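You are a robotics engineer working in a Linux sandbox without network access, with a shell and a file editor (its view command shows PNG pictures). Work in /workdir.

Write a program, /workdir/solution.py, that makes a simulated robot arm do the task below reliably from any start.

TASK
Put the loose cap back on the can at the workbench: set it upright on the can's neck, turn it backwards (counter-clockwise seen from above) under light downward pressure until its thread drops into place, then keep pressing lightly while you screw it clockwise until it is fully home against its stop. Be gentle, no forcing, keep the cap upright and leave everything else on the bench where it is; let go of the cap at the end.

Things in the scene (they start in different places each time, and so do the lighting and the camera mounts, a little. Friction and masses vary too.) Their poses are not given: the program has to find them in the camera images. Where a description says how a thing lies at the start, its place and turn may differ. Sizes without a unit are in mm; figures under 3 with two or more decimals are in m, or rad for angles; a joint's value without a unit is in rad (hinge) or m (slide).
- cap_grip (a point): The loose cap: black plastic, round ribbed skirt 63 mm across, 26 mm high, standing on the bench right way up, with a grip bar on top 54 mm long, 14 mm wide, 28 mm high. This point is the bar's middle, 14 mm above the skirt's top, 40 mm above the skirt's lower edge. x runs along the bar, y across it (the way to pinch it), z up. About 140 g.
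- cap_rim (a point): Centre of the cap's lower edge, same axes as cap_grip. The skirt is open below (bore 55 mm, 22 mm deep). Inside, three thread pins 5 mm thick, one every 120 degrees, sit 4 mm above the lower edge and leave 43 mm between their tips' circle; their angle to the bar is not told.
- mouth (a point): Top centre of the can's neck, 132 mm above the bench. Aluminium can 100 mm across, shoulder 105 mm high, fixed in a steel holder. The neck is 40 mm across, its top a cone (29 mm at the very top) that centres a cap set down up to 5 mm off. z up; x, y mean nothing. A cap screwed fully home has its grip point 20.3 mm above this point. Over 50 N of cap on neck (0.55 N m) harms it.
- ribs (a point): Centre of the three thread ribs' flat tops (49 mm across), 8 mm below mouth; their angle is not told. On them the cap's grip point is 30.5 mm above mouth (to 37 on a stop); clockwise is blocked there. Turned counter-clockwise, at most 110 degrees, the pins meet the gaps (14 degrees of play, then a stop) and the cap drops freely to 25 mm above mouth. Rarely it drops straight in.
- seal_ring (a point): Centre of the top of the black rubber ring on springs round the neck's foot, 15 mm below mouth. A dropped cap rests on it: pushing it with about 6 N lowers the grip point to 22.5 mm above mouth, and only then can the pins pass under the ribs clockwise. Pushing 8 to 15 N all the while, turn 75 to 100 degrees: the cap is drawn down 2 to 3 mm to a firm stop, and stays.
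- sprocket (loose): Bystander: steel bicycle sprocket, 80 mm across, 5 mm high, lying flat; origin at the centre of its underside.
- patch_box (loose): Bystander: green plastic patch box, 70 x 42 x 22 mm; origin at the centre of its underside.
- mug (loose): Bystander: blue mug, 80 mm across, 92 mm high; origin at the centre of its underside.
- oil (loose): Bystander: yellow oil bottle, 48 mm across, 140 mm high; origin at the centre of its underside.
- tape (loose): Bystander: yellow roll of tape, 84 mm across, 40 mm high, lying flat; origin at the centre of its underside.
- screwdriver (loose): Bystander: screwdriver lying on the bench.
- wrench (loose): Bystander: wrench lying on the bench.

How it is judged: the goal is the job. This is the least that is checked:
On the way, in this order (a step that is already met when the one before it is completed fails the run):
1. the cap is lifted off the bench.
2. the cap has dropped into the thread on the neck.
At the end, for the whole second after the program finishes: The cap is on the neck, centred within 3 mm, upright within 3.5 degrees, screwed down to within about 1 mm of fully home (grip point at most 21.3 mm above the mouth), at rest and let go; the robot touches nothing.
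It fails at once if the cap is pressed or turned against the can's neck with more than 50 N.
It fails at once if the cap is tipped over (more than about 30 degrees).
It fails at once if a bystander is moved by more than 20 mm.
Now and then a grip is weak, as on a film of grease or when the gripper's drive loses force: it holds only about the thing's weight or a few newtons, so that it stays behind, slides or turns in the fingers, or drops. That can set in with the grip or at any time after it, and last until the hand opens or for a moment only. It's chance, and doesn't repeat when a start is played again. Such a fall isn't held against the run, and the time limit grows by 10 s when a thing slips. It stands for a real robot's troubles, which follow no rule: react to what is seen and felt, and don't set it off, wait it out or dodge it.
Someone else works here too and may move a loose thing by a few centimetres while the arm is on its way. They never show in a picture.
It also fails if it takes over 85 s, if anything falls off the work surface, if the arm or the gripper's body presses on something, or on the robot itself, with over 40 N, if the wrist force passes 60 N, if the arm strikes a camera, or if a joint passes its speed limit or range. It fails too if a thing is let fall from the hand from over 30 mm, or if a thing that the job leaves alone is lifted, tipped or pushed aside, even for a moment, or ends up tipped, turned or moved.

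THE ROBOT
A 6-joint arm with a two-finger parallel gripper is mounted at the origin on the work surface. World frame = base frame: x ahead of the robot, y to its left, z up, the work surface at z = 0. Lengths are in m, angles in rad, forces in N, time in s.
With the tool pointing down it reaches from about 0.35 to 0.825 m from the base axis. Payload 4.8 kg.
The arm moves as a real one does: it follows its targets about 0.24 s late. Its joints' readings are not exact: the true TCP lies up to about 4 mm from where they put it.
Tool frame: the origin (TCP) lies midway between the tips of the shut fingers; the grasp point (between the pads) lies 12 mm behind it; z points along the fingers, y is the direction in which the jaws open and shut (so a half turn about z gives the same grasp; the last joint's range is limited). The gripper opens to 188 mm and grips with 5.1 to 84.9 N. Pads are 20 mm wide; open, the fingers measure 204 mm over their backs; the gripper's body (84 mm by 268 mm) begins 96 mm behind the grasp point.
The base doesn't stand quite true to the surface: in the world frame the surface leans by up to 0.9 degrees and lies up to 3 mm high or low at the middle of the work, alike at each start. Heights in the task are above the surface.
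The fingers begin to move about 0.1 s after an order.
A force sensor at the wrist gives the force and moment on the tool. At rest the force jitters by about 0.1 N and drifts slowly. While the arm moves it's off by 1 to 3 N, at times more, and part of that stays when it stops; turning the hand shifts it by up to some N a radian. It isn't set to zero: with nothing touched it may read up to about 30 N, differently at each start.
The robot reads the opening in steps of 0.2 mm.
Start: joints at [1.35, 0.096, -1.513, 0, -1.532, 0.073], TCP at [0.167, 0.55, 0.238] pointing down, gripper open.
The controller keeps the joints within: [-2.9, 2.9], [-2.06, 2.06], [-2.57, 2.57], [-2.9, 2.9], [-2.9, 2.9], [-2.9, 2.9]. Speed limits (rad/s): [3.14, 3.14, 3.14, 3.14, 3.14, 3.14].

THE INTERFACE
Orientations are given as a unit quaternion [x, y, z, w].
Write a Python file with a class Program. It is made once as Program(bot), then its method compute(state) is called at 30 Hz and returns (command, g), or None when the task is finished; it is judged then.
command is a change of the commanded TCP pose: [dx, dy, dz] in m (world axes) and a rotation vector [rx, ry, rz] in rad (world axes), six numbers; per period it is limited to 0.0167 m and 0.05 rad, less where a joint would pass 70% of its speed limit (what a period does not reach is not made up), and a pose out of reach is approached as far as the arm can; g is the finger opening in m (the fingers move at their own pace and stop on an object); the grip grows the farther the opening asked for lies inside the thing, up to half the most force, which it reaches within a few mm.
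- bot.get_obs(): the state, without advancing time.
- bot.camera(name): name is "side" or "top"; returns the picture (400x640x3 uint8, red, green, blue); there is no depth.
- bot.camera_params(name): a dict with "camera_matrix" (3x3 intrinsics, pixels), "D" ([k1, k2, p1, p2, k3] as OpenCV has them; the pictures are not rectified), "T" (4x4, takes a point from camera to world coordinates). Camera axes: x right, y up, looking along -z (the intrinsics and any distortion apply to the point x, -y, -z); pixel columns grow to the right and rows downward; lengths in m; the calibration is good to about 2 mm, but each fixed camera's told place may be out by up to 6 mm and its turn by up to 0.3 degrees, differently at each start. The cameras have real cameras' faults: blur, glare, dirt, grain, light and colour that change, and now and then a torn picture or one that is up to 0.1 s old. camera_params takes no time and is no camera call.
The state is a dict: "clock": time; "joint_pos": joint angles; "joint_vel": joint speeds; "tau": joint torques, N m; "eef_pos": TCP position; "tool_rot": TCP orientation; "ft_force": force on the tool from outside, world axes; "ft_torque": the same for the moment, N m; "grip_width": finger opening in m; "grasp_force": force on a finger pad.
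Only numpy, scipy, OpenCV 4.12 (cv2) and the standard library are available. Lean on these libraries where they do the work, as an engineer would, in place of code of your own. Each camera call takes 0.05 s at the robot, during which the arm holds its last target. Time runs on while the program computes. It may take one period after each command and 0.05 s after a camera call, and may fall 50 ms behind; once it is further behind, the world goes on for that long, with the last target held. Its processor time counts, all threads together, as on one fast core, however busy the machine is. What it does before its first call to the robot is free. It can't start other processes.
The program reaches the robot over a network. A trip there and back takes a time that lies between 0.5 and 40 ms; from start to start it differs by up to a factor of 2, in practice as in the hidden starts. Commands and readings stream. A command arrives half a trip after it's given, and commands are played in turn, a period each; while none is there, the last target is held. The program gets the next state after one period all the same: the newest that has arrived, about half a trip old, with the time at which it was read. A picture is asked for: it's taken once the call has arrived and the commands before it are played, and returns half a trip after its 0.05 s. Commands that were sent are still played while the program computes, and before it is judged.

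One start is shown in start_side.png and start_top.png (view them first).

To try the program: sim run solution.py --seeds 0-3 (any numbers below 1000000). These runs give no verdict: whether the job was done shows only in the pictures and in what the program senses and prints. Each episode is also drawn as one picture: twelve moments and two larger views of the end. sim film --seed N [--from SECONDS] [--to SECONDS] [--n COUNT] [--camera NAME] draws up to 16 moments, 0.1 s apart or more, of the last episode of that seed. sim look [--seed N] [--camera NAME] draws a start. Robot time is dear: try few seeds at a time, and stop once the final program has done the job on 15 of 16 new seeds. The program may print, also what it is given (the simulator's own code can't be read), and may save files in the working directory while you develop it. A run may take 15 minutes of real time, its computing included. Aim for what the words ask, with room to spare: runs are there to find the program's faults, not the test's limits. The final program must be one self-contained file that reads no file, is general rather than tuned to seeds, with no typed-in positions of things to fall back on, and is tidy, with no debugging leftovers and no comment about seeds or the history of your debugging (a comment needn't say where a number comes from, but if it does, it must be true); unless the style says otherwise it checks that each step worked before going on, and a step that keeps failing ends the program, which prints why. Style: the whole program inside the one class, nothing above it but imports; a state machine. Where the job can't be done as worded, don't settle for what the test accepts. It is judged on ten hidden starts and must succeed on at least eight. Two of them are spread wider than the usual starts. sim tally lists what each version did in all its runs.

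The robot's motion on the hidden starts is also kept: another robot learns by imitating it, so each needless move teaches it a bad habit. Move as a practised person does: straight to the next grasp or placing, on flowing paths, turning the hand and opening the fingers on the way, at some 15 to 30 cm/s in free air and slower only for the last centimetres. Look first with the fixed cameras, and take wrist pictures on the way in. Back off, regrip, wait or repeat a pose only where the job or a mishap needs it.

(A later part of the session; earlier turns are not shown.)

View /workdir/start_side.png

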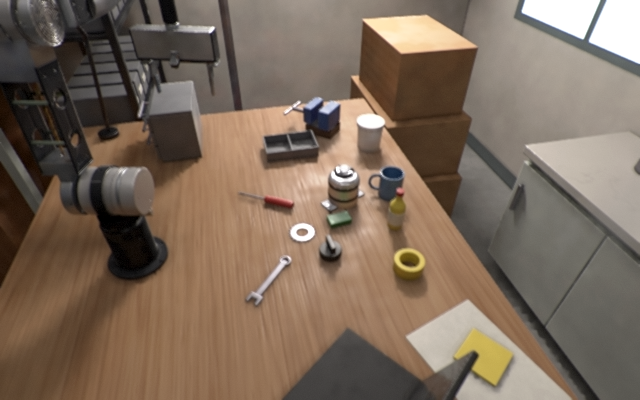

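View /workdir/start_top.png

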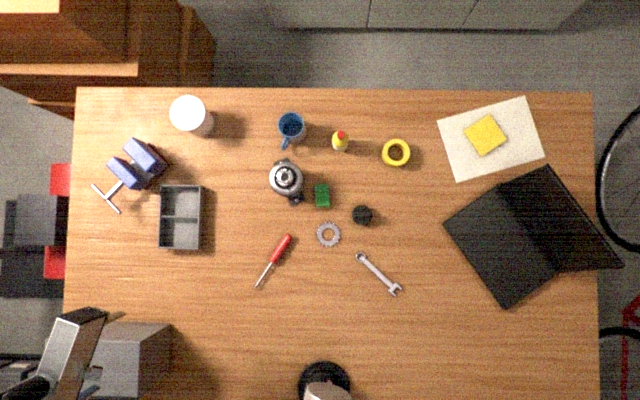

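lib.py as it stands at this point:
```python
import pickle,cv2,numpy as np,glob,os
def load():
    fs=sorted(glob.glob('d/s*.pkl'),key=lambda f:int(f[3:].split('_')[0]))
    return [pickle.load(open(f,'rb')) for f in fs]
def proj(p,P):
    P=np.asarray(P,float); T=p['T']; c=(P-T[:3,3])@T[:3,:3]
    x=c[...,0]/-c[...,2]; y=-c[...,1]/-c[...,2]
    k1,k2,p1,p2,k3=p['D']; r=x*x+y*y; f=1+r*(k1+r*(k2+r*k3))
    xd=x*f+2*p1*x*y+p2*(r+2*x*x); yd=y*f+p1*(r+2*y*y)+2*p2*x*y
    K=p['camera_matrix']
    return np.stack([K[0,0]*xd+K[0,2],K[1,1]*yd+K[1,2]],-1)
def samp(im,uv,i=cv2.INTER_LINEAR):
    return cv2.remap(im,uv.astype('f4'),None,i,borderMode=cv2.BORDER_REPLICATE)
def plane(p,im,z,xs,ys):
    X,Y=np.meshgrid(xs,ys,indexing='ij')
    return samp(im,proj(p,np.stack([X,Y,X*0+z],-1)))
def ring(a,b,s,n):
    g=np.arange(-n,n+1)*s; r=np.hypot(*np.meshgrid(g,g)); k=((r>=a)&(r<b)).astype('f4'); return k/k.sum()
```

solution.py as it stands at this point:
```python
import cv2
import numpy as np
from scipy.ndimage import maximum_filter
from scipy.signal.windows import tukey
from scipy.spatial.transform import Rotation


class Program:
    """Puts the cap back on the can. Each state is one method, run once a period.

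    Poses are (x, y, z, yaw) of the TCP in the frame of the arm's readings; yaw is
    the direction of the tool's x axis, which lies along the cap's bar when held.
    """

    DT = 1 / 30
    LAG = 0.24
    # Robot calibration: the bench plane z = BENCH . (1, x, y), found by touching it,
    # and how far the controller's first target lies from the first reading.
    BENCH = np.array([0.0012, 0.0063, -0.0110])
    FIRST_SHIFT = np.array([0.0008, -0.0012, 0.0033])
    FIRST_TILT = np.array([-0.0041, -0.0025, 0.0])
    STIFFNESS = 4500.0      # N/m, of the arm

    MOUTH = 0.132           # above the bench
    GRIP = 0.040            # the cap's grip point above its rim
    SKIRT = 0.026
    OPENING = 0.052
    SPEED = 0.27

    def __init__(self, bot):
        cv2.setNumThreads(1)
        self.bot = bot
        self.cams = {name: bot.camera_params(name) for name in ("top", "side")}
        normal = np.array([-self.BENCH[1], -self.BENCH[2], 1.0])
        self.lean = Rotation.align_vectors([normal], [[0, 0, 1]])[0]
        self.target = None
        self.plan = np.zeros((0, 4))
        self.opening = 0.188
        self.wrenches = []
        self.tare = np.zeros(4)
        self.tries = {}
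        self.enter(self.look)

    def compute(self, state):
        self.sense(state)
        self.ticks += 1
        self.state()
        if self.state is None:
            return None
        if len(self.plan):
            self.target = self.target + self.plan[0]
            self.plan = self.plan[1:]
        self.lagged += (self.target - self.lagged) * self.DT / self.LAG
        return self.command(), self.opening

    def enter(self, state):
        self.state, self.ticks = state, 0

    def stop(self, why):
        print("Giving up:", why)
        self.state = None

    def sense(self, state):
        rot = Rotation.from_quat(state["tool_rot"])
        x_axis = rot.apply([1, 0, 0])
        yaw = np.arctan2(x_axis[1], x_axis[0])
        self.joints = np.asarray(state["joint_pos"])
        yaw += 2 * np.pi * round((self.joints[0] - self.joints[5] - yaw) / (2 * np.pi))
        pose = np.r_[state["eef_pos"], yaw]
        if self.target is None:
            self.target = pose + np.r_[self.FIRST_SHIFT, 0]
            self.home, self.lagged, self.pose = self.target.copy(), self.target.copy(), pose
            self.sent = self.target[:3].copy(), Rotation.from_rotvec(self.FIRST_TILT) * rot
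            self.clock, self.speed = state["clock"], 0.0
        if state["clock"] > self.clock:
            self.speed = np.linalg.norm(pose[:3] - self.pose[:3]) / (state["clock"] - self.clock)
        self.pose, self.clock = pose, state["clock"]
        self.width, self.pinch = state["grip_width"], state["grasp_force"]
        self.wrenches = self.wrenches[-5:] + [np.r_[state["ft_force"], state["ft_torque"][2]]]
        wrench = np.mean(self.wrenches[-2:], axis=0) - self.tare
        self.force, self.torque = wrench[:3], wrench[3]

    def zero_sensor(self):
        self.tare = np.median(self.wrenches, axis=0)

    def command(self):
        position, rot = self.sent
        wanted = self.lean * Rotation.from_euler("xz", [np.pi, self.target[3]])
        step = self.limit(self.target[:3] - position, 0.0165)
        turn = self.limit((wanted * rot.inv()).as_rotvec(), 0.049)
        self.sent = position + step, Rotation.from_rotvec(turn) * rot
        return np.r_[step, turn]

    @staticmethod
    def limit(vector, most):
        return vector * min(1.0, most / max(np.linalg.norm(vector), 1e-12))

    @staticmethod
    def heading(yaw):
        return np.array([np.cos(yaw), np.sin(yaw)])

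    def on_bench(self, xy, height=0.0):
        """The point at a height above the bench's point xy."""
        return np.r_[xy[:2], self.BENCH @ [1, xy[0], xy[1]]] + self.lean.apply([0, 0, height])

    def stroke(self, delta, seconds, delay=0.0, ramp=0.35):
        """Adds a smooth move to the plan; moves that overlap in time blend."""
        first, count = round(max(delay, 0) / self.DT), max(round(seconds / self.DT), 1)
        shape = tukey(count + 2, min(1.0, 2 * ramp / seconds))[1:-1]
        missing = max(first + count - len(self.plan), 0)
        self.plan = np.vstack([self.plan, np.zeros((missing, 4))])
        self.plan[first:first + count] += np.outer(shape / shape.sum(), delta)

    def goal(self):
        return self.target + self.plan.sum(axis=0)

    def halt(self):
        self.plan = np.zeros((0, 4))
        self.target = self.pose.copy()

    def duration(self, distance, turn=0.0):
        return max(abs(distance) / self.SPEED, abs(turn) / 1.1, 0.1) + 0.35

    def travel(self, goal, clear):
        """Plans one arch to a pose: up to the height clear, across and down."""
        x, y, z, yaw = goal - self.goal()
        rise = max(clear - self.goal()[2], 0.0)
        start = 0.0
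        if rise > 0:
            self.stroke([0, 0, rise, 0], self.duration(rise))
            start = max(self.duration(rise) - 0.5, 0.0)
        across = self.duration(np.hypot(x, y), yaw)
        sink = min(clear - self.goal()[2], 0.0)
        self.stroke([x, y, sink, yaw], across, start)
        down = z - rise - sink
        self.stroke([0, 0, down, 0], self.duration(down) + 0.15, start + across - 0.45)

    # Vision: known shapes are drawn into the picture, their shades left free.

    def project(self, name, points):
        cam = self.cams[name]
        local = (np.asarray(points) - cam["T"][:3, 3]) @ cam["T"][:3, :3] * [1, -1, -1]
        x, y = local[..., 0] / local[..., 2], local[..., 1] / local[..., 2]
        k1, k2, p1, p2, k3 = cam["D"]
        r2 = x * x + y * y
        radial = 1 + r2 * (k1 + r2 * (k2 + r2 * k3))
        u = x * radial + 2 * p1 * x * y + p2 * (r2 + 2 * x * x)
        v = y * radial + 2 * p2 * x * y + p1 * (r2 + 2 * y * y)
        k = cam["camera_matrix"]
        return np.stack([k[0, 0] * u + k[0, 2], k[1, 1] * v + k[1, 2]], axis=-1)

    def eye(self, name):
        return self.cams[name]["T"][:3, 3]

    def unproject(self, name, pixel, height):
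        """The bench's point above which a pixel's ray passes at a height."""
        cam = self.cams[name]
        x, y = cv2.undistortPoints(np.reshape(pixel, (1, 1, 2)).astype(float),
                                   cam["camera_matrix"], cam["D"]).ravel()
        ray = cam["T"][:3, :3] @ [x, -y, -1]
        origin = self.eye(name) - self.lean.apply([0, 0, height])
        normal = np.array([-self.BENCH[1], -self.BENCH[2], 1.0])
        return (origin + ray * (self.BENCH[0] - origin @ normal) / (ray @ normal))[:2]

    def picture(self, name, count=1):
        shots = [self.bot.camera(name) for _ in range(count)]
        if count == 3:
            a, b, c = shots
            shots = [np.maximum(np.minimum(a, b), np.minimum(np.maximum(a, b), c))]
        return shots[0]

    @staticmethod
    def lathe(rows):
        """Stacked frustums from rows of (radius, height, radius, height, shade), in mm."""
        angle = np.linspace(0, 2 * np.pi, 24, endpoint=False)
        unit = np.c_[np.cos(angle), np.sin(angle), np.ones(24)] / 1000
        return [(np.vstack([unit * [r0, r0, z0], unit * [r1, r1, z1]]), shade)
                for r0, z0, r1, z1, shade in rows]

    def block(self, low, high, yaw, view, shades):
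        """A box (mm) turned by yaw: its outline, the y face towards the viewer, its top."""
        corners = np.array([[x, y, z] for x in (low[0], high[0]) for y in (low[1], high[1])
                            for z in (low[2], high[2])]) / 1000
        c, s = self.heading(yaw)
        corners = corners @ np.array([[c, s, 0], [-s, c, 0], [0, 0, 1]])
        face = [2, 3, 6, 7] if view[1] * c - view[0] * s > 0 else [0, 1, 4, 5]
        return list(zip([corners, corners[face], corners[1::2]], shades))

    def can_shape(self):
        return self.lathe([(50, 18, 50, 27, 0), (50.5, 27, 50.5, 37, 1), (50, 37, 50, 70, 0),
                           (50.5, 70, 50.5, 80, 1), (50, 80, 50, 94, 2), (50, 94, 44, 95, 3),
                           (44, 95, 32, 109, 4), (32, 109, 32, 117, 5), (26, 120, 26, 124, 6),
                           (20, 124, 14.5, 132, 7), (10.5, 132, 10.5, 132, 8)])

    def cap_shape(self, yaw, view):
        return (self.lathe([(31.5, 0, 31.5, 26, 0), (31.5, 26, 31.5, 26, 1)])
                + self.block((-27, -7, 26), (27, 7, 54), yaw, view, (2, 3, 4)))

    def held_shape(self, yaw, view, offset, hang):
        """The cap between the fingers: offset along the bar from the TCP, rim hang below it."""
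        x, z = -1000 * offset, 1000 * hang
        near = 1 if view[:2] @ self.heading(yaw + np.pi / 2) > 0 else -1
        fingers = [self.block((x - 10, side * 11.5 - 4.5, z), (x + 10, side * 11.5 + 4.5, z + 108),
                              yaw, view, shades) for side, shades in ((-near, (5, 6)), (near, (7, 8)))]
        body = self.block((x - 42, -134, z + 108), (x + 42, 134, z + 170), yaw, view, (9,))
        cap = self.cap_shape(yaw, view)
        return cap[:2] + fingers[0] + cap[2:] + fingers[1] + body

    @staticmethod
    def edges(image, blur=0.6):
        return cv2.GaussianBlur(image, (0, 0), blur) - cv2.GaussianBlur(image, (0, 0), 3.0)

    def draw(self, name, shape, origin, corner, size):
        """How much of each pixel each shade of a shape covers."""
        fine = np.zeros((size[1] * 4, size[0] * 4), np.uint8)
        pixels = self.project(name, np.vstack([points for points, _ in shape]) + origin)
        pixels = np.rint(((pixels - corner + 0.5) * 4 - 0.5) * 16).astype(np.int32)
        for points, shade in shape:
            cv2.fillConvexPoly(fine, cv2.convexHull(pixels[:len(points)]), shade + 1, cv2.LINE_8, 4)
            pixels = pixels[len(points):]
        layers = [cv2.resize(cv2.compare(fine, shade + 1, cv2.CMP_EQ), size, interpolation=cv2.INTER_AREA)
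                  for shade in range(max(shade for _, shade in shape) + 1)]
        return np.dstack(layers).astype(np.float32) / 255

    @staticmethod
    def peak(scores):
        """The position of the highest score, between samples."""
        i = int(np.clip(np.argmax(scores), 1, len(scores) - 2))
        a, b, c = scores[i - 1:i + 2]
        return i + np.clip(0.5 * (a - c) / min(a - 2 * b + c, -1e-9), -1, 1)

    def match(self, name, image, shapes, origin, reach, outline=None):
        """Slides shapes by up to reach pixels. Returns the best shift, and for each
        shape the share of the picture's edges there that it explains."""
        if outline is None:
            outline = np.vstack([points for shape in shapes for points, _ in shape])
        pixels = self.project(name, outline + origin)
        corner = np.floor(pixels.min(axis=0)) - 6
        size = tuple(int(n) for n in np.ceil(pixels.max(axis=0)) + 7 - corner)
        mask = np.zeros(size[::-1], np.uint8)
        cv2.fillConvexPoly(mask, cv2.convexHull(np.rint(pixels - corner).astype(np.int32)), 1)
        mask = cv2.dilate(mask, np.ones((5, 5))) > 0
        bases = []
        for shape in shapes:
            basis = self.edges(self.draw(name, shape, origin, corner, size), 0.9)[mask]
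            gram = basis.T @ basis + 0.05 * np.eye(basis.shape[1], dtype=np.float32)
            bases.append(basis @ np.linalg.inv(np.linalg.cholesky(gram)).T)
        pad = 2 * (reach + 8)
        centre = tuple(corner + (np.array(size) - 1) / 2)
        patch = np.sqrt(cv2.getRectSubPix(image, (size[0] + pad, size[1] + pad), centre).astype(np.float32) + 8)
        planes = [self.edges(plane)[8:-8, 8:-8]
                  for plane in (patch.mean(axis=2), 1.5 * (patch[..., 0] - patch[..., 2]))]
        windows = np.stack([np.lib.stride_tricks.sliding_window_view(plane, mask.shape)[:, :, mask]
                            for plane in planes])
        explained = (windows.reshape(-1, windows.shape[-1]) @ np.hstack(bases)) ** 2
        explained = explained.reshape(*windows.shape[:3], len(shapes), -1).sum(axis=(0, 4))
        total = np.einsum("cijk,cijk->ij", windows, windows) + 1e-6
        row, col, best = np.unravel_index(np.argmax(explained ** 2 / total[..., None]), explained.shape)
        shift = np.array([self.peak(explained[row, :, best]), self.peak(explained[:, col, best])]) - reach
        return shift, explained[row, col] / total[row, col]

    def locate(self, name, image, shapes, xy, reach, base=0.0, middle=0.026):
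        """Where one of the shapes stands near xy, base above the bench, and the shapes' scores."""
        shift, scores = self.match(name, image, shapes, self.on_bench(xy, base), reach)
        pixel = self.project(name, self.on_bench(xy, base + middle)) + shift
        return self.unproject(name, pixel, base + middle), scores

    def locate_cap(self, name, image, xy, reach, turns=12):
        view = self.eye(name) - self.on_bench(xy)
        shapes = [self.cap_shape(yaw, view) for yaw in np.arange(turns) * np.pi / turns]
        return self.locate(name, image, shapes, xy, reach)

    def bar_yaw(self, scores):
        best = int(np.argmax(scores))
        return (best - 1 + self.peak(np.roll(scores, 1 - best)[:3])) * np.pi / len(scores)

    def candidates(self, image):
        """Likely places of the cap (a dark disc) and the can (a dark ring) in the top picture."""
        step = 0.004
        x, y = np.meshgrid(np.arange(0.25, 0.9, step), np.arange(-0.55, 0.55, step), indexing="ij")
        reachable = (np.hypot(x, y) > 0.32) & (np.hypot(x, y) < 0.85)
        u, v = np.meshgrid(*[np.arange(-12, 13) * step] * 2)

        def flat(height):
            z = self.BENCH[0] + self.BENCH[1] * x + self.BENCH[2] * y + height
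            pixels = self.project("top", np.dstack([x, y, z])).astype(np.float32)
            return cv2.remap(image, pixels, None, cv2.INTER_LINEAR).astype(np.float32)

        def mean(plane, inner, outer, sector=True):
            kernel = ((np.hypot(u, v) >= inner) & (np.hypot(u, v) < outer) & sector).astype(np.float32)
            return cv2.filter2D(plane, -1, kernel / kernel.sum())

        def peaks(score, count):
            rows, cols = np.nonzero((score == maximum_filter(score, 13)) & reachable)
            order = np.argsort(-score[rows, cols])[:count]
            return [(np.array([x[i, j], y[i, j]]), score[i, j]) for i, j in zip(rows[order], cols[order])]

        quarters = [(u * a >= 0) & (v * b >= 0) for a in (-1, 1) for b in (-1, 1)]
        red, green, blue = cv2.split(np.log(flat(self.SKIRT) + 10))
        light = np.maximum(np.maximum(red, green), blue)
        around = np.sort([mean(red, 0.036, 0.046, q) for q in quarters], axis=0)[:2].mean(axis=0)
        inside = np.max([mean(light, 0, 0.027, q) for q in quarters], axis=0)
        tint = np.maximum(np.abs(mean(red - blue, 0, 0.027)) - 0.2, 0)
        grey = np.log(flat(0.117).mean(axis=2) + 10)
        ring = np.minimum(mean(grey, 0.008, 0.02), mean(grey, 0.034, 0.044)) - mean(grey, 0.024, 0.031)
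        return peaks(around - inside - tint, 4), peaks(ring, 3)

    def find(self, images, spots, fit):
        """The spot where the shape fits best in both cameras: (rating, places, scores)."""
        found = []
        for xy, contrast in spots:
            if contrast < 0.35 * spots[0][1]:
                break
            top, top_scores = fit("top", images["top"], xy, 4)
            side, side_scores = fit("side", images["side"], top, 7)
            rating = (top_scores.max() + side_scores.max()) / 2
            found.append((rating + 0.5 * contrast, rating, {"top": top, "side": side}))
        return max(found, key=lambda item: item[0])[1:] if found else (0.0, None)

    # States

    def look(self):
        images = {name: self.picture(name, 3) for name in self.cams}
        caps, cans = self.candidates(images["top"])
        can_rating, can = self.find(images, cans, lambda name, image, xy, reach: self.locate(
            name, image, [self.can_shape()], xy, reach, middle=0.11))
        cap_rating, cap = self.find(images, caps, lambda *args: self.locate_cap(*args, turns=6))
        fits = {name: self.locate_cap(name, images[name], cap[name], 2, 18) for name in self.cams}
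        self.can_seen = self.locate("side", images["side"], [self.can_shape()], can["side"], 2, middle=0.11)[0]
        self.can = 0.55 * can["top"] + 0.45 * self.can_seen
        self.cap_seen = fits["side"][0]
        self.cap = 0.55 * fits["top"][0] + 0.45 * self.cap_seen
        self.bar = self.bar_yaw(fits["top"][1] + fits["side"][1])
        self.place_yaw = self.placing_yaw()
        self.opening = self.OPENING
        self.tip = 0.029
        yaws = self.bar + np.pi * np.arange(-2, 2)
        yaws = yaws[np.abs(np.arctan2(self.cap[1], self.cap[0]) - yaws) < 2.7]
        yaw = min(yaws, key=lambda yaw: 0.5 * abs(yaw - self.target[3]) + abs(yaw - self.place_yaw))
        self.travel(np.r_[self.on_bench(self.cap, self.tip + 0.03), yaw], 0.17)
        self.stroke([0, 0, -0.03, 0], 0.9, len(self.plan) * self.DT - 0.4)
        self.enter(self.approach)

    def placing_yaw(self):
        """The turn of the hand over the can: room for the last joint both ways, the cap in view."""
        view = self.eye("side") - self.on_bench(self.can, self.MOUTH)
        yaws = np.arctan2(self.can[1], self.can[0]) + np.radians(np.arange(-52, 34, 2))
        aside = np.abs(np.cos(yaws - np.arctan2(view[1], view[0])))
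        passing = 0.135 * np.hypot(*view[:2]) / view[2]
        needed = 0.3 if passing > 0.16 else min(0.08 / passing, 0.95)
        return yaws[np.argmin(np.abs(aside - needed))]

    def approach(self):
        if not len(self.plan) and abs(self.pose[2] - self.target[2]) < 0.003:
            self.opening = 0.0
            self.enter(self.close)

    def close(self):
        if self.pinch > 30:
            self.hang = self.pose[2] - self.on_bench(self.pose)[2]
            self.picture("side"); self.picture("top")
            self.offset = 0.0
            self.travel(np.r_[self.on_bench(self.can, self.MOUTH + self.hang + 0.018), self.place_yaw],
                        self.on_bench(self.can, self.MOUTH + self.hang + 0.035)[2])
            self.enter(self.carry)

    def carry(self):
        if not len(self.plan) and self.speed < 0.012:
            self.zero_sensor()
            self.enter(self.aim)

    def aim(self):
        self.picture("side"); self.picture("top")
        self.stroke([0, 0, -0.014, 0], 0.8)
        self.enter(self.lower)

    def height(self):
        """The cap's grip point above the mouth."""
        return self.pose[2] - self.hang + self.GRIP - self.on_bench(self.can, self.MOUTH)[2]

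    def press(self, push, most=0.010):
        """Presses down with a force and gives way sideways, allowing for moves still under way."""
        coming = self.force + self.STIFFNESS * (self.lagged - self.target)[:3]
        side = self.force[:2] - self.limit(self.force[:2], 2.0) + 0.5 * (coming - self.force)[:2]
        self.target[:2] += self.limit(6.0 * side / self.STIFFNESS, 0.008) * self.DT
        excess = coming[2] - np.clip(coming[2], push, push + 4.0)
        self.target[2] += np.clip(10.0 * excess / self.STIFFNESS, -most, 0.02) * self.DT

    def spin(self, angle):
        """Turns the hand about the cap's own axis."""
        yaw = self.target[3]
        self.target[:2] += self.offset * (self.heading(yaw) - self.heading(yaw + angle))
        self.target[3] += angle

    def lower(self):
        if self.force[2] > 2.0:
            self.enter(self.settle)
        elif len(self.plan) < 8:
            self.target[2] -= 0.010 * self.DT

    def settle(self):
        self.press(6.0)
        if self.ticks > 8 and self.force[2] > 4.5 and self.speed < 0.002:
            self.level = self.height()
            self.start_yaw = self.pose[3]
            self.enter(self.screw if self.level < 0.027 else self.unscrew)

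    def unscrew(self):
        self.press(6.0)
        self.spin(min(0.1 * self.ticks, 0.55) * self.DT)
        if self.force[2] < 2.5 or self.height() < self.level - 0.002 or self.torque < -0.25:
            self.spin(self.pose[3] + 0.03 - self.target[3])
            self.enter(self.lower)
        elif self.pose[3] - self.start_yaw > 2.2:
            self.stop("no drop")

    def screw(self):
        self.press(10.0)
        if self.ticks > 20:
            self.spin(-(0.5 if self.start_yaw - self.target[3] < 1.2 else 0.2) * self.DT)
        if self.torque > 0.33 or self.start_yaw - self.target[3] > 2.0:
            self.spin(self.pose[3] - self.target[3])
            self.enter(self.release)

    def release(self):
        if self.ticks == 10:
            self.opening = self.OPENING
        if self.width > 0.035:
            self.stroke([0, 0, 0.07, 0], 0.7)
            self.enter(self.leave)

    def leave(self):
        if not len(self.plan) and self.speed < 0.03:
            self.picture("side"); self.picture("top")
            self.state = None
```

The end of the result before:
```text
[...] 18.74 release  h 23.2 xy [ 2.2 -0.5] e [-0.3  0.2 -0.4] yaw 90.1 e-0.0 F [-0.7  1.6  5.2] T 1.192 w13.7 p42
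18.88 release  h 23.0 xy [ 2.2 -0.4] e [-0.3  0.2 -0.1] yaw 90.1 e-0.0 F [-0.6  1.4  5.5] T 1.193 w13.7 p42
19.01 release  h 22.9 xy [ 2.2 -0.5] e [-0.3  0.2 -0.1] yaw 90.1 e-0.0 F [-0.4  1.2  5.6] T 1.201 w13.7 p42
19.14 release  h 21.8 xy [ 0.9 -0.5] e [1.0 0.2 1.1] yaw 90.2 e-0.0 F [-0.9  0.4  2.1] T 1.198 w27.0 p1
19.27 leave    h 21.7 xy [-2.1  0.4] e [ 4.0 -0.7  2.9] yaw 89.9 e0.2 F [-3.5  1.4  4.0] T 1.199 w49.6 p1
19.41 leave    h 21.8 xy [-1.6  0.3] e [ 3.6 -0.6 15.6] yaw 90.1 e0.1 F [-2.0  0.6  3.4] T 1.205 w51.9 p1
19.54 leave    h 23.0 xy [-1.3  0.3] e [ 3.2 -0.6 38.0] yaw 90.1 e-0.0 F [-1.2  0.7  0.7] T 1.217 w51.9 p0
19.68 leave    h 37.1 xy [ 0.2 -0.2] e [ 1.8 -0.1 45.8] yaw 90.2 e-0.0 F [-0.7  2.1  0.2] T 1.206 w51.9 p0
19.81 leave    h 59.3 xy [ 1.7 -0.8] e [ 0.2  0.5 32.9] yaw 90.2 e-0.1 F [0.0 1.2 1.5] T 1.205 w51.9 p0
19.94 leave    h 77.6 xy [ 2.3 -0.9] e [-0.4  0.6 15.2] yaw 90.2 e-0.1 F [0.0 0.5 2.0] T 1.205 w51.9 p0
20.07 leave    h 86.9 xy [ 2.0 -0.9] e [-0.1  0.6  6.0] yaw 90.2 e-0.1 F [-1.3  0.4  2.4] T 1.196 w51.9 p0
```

```bash
cd /workdir; cat > bd.py <<'E'
import pickle,sys,glob,numpy as np,cv2,solution
from scipy.spatial.transform import Rotation as Rot
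from lib import samp
np.set_printoptions(precision=2,suppress=True,linewidth=200)
def prog(p):
    class B:
        def camera_params(s,n): return p[n]
    return solution.Program(B())
def yawof(st):
    x=Rot.from_quat(st['tool_rot']).as_matrix()[:,0]; return np.arctan2(x[1],x[0])
def items():
    o=[]
    d=pickle.load(open('d/e2.pkl','rb'))
    for tag,st,im in [d['pics'][i] for i in (3,4,5)]: o.append(('e2'+tag,d['p'],st,{c:im[c][0] for c in im},{c:d['pics'][0][2][c][0] for c in im}))
    for f in sorted(glob.glob('r/*.pkl')):
        d=pickle.load(open(f,'rb')); bg={c:im for st,c,ob,pose,im,h in d['pics'] if st=='look'}
        for s in('close','aim','leave'):
            ims={c:im for st,c,ob,pose,im,h in d['pics'] if st==s}
            if len(ims)==2: o.append((f.split('_')[1][:-4]+s,d['p'],[ob for st,c,ob,*_ in d['pics'] if st==s][-1],ims,bg))
    return o
if __name__=='__main__':
  o=[]
  for tag,p,st,ims,bg in items()[:9]:
    P=prog(p); R=Rot.from_quat(st['tool_rot']).as_matrix()
    a,b=np.meshgrid(np.arange(-100,100)*.001,np.arange(-200,200)*.001)
    r=samp(ims['top'],P.project('top',st['eef_pos']+a[...,None]*R[:,0]+b[...,None]*R[:,1]-.19*R[:,2]),cv2.INTER_CUBIC)
    for x in(-42,42): r[::6,100+x]=(0,255,0)
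    for y in(-134,134): r[200+y,::6]=(0,255,0)
    n=np.sign((P.eye('side')-st['eef_pos'])@R[:,0])
    a,b=np.meshgrid(np.arange(300,-100,-1)*.001,np.arange(-200,200)*.001)
    s=samp(ims['side'],P.project('side',st['eef_pos']+n*.03*R[:,0]+b[...,None]*R[:,1]-a[...,None]*R[:,2]),cv2.INTER_CUBIC)
    for z in(0,108,190): s[::6,300-z]=(0,255,0)
    for y in(-134,134): s[200+y,::6]=(0,255,0)
    o.append(np.hstack([r,s]))
  cv2.imwrite('v.png',np.vstack([np.hstack(o[i:i+3]) for i in(0,3,6)])[...,::-1])
E
python3 bd.py; python3 - <<'E'
import pickle,glob,numpy as np
for i in(18847,3773):
    d=pickle.load(open(sorted(glob.glob('/workdir/r/*_%d.pkl'%i))[-1],'rb'))
    for l in [l for l in d['log'] if l['clock']>11.5][::7]: print('%.2f %s yaw %.1f T %.3f tau %.3f v %.3f'%(l['clock'],l['state'],np.degrees(l['pose'][3]),l['tq'],l['tau'][5],l['joint_vel'][5]))
E
```

View /workdir/v.png

```text
11.53 settle yaw -0.6 T 0.015 tau 0.142 v 0.001
11.77 unscrew yaw -0.6 T 0.001 tau 0.143 v 0.001
12.00 unscrew yaw -0.1 T -0.056 tau -0.192 v -0.236
12.23 unscrew yaw 5.1 T -0.063 tau -0.214 v -0.488
12.47 unscrew yaw 12.1 T -0.079 tau -0.209 v -0.542
12.70 unscrew yaw 19.5 T -0.102 tau -0.196 v -0.550
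12.93 lower yaw 26.4 T -0.220 tau -0.342 v -0.294
13.17 settle yaw 26.0 T -0.103 tau 0.105 v 0.094
13.40 settle yaw 25.3 T -0.135 tau 0.078 v 0.021
13.63 settle yaw 25.2 T -0.129 tau 0.078 v 0.002
13.87 settle yaw 25.1 T -0.150 tau 0.053 v -0.001
14.10 settle yaw 25.1 T -0.161 tau -0.280 v -0.026
14.33 screw yaw 25.4 T -0.175 tau -0.261 v -0.018
14.57 screw yaw 25.5 T -0.103 tau -0.197 v -0.002
14.80 screw yaw 25.5 T -0.107 tau -0.200 v -0.000
15.03 screw yaw 25.0 T -0.032 tau 0.219 v 0.286
15.27 screw yaw 20.0 T 0.005 tau 0.221 v 0.451
15.50 screw yaw 13.6 T 0.019 tau 0.228 v 0.492
15.73 screw yaw 6.9 T 0.078 tau 0.255 v 0.499
15.97 screw yaw 0.2 T 0.089 tau 0.257 v 0.500
16.20 screw yaw -6.5 T 0.111 tau 0.266 v 0.501
16.43 screw yaw -13.2 T 0.134 tau 0.271 v 0.499
16.67 screw yaw -19.8 T 0.166 tau 0.276 v 0.500
16.90 screw yaw -26.5 T 0.205 tau 0.288 v 0.501
17.13 screw yaw -33.2 T 0.231 tau 0.296 v 0.499
17.37 screw yaw -39.8 T 0.259 tau 0.294 v 0.463
17.60 screw yaw -44.5 T 0.268 tau 0.290 v 0.264
17.83 screw yaw -47.6 T 0.289 tau 0.300 v 0.212
18.07 screw yaw -50.3 T 0.307 tau 0.310 v 0.202
18.30 screw yaw -53.0 T 0.326 tau 0.301 v 0.198
18.53 release yaw -55.6 T 0.325 tau 0.299 v 0.148
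18.77 release yaw -55.5 T 0.189 tau -0.153 v 0.002
19.00 release yaw -55.1 T 0.186 tau -0.149 v -0.023
19.23 leave yaw -54.8 T 0.243 tau -0.028 v 0.003
19.47 leave yaw -54.9 T 0.193 tau 0.130 v -0.005
19.70 leave yaw -54.9 T 0.181 tau 0.141 v 0.002
19.93 leave yaw -54.8 T 0.188 tau 0.140 v 0.001
11.51 unscrew yaw -3.7 T 0.629 tau -0.246 v -0.549
11.74 lower yaw 3.6 T 0.795 tau -0.155 v -0.488
11.97 lower yaw 4.3 T 0.818 tau 0.160 v 0.097
12.21 settle yaw 3.8 T 0.864 tau 0.208 v 0.029
12.44 settle yaw 3.7 T 0.861 tau 0.193 v 0.006
12.68 settle yaw 3.6 T 0.848 tau 0.188 v 0.018
12.91 unscrew yaw 3.6 T 0.848 tau -0.131 v -0.073
13.14 unscrew yaw 6.6 T 0.810 tau -0.213 v -0.417
13.38 unscrew yaw 13.2 T 0.863 tau -0.212 v -0.528
13.61 unscrew yaw 20.4 T 0.944 tau -0.222 v -0.548
13.84 unscrew yaw 27.7 T 1.003 tau -0.226 v -0.550
14.07 unscrew yaw 35.0 T 1.071 tau -0.239 v -0.554
14.31 unscrew yaw 42.4 T 1.124 tau -0.235 v -0.550
14.54 lower yaw 49.7 T 1.179 tau -0.223 v -0.530
14.78 settle yaw 51.9 T 1.242 tau 0.159 v 0.000
15.01 unscrew yaw 51.0 T 1.282 tau 0.214 v -0.003
15.24 unscrew yaw 52.9 T 1.172 tau -0.226 v -0.375
15.47 unscrew yaw 59.2 T 1.187 tau -0.228 v -0.519
15.71 unscrew yaw 66.3 T 1.197 tau -0.231 v -0.546
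15.94 unscrew yaw 73.6 T 1.189 tau -0.225 v -0.552
16.18 unscrew yaw 81.0 T 1.167 tau -0.260 v -0.549
16.41 unscrew yaw 88.3 T 1.226 tau -0.141 v -0.595
16.64 lower yaw 91.6 T 1.207 tau 0.157 v -0.030
16.88 settle yaw 90.7 T 1.260 tau 0.216 v 0.044
17.11 settle yaw 90.3 T 1.266 tau 0.224 v 0.010
17.34 settle yaw 90.2 T 1.269 tau 0.218 v 0.005
17.57 settle yaw 90.1 T 1.237 tau 0.181 v 0.004
17.81 settle yaw 90.1 T 1.199 tau 0.141 v 0.000
18.04 settle yaw 90.1 T 1.207 tau 0.066 v -0.001
18.27 settle yaw 90.1 T 1.207 tau 0.017 v 0.000
18.51 settle yaw 90.1 T 1.200 tau -0.045 v 0.003
18.74 release yaw 90.1 T 1.192 tau -0.168 v 0.001
18.98 release yaw 90.1 T 1.200 tau -0.152 v -0.000
19.21 release yaw 89.9 T 1.188 tau -0.146 v 0.123
19.44 leave yaw 90.1 T 1.207 tau -0.149 v -0.012
19.68 leave yaw 90.2 T 1.206 tau -0.153 v -0.005
19.91 leave yaw 90.2 T 1.203 tau -0.137 v -0.002
20.14 leave yaw 90.2 T 1.193 tau -0.148 v -0.001
```

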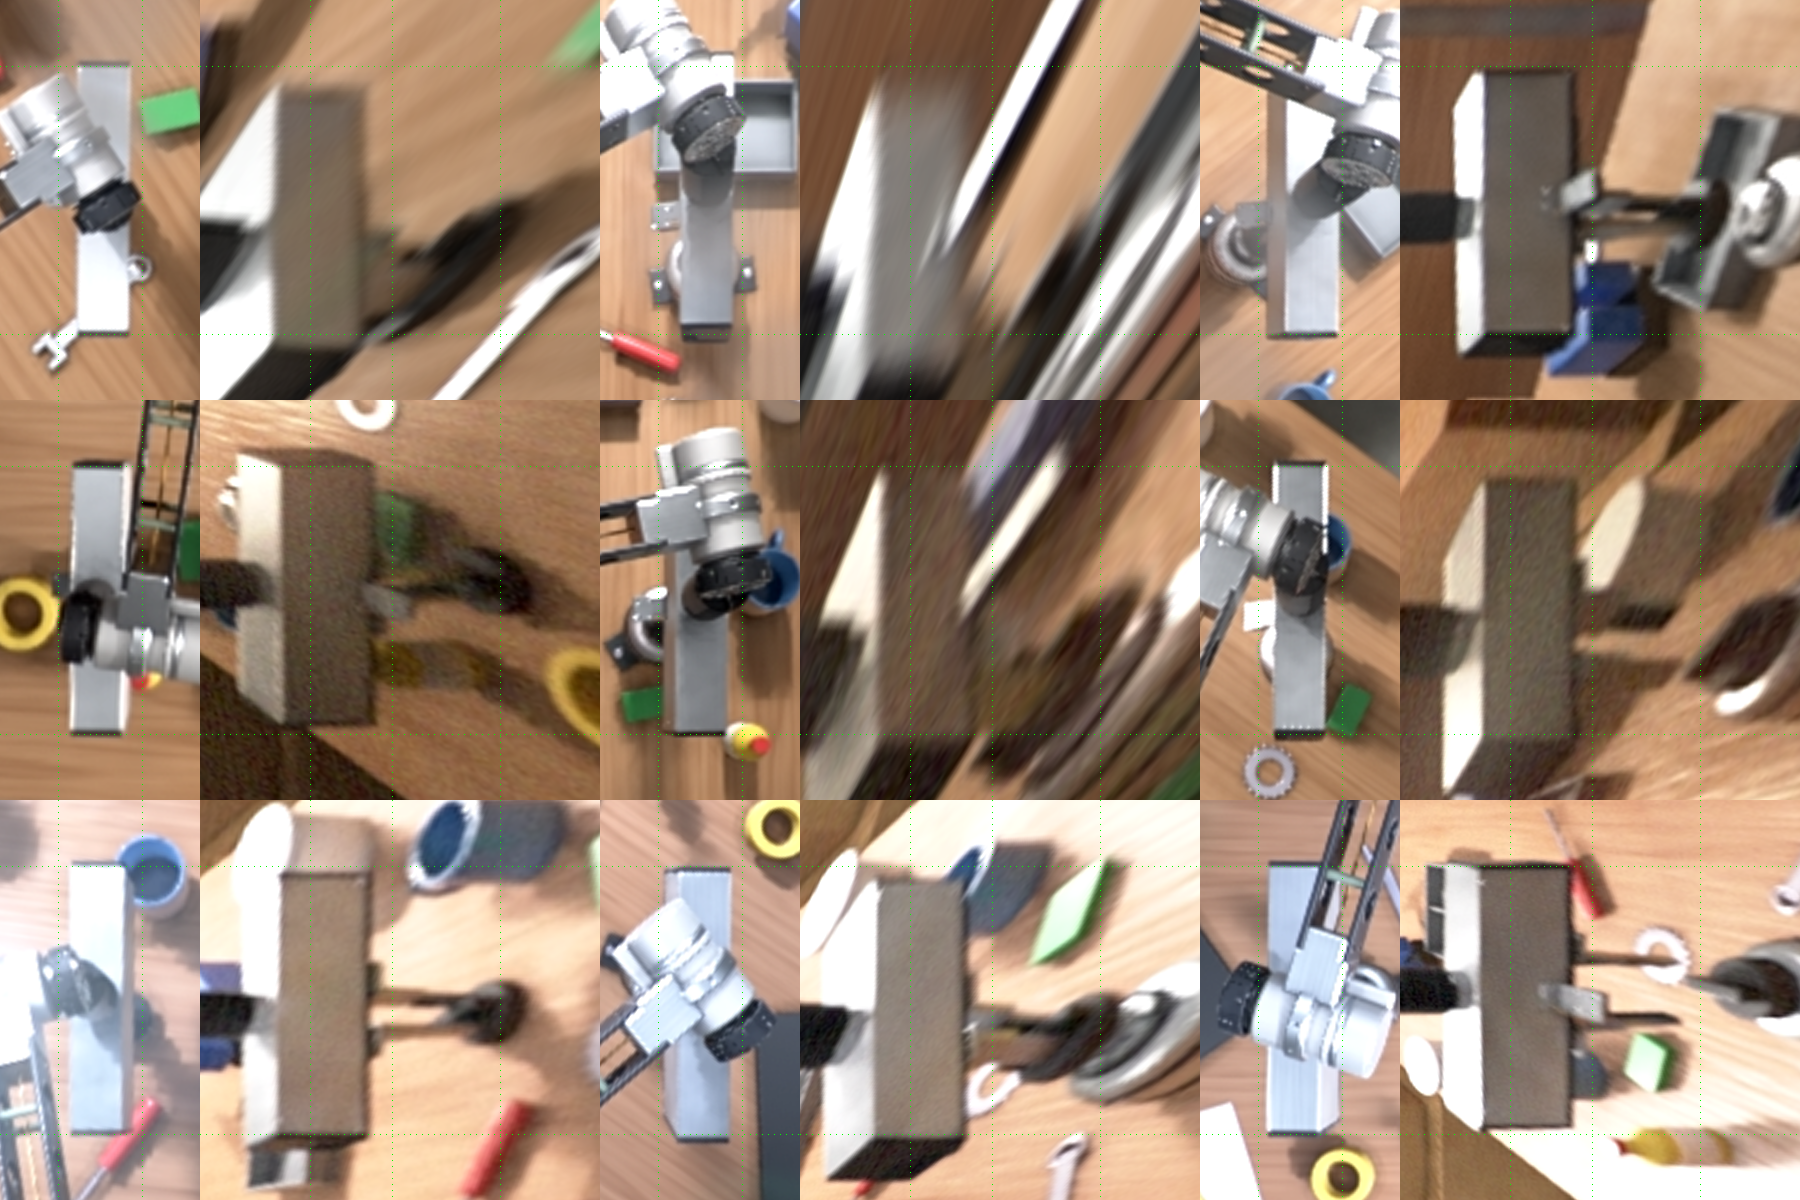

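```bash
cd /workdir; sim tally | tail -4; python3 - <<'E'
s=open('solution.py').read()
s=s.replace("def match(self, name, image, shapes, origin, reach, outline=None):","def match(self, name, image, shapes, origin, reach, hidden=()):")
s=s.replace("""        if outline is None:
            outline = np.vstack([points for shape in shapes for points, _ in shape])
""","""        outline = np.vstack([points for shape in shapes for points, _ in shape])
""")
s=s.replace("""        mask = cv2.dilate(mask, np.ones((5, 5))) > 0
""","""        mask = cv2.dilate(mask, np.ones((5, 5)))
        for start, end, radius in hidden:
            a, b = np.rint(self.project(name, [start, end]) - corner).astype(int).tolist()
            scale = self.cams[name]["camera_matrix"][0, 0] / np.linalg.norm(start - self.eye(name))
            cv2.line(mask, a, b, 0, int(2 * radius * scale))
        mask = mask > 0
""")
open('solution.py','w').write(s)
E
cat > t_body.py <<'E'
from bd import *
I=items()
def shape(P,yaw,view,g):
    w,l,z0,z1,c=g
    near=1 if view[:2]@P.heading(yaw+np.pi/2)>0 else -1
    def box(y0,y1,sh):
        b=P.block((-w,min(y0,y1),z0),(w,max(y0,y1),z1),yaw,view,(0,0,0)); return [(b[i][0],s) for i,s in sh]
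    return box(-near*l,-near*(l-c),[(0,0)])+box(-(l-c),l-c,[(0,1),(2,2)])+box(near*l,near*(l-c),[(0,3),(1,4)])
def hidden(P,st):
    t=st['eef_pos']; q=st['joint_pos']; out=np.r_[P.heading(q[0]),0]; left=np.r_[P.heading(q[0]+np.pi/2),0]
    w=t+[0,0,.42]; pitch=np.pi/2+q[4]
    return [(t+[0,0,.22],w,.042),(w-.03*left,w+.075*left,.058),(w+.035*left,w+.035*left-.3*np.cos(pitch)*out+[0,0,.3*np.sin(pitch)],.045)]
def fit(it,g,r=5):
    tag,p,st,ims,bg=it; P=prog(p); t=st['eef_pos']; view=P.eye('top')-t-[0,0,.2]
    sh=[(P.lean.apply(q),k) for q,k in shape(P,yawof(st),view,g)]
    d,s=P.match('top',ims['top'],[sh],t,r,hidden(P,st)); return P,sh,d,s[0]
g=np.array([26,133,127,218,4.])
for stp in(2,2,1,1,.5):
    best=np.mean([fit(i,g)[3] for i in I])
    for k in range(5):
        for sg in(1,-1):
            h=g.copy();h[k]+=sg*stp*(3 if k in(2,3) else 1); v=np.mean([fit(i,h)[3] for i in I])
            if v>best: best=v;g=h;break
    print(best,g)
o=[]
for it in I[:10]:
    P,sh,d,s=fit(it,g); st=it[2]; t=st['eef_pos']; m=t+[0,0,.2]; hh=m[2]-P.on_bench(m)[2]
    print(it[0],d,round(s,2),1000*(P.unproject('top',P.project('top',m)+d,hh)-P.unproject('top',P.project('top',m),hh)))
    u=P.project('top',m); k=2; a=(np.arange(360)-179.5)/k
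    r=samp(it[3]['top'],np.stack(np.meshgrid(a+u[0],a+u[1]),-1),cv2.INTER_CUBIC)
    for q,_ in sh: cv2.polylines(r,[cv2.convexHull(((P.project('top',q+t)+d-u)*k+179.5).round().astype('i4'))],True,(0,255,0))
    r2=r.copy()
    for a,b,rad in hidden(P,st):
        x,y=((P.project('top',[a,b])-u)*k+179.5).astype(int).tolist(); cv2.line(r2,x,y,(255,0,0),int(2*rad*k*390/np.linalg.norm(a-P.eye('top'))))
    o.append(cv2.addWeighted(r,.8,r2,.2,0))
o+=[o[0]*0]*(10-len(o))
cv2.imwrite('v.png',np.vstack([np.hstack(o[:5]),np.hstack(o[5:])])[...,::-1])
E
export OMP_NUM_THREADS=1 OPENBLAS_NUM_THREADS=1; python3 t_body.py
```

View /workdir/v.png

```text
version 4, e2.py: 1 runs, on seeds 0; peak wrist force 3 N, highest fall 0 mm, largest shift of a thing to be left alone 0 mm
version 5, dev.py: 1 runs, on seeds 0; peak wrist force 10 N, highest fall 0 mm, largest shift of a thing to be left alone 0 mm
version 6, dev.py: 2 runs, on seeds 4-5; peak wrist force 10 N, highest fall 0 mm, largest shift of a thing to be left alone 0 mm
The program as it stands hasn't run.
0.6507695 [ 24. 133. 121. 212.   4.]
0.65351725 [ 26. 133. 121. 212.   4.]
0.6680353 [ 26. 134. 124. 209.   4.]
0.66945976 [ 26. 134. 127. 209.   4.]
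0.6798367 [ 25.5 134.5 127.  207.5   4. ]
e2shut [ 0.15 -1.88] 0.75 [ 4.83 -0.42]
e2h30 [-1.03 -2.94] 0.51 [6.41 2.33]
e2h30 [-1.05 -2.88] 0.69 [6.28 2.37]
18847close [1.12 2.17] 0.9 [-5.82 -3.01]
18847aim [0.33 1.26] 0.6 [-2.91 -0.82]
18847leave [-0.61  0.65] 0.63 [-1.48  1.32]
3773close [-0.77  0.01] 0.43 [0.02 2.02]
3773aim [-0.07  0.84] 0.87 [-1.89  0.2 ]
3773leave [1.52 1.07] 0.73 [-2.37 -3.24]
```

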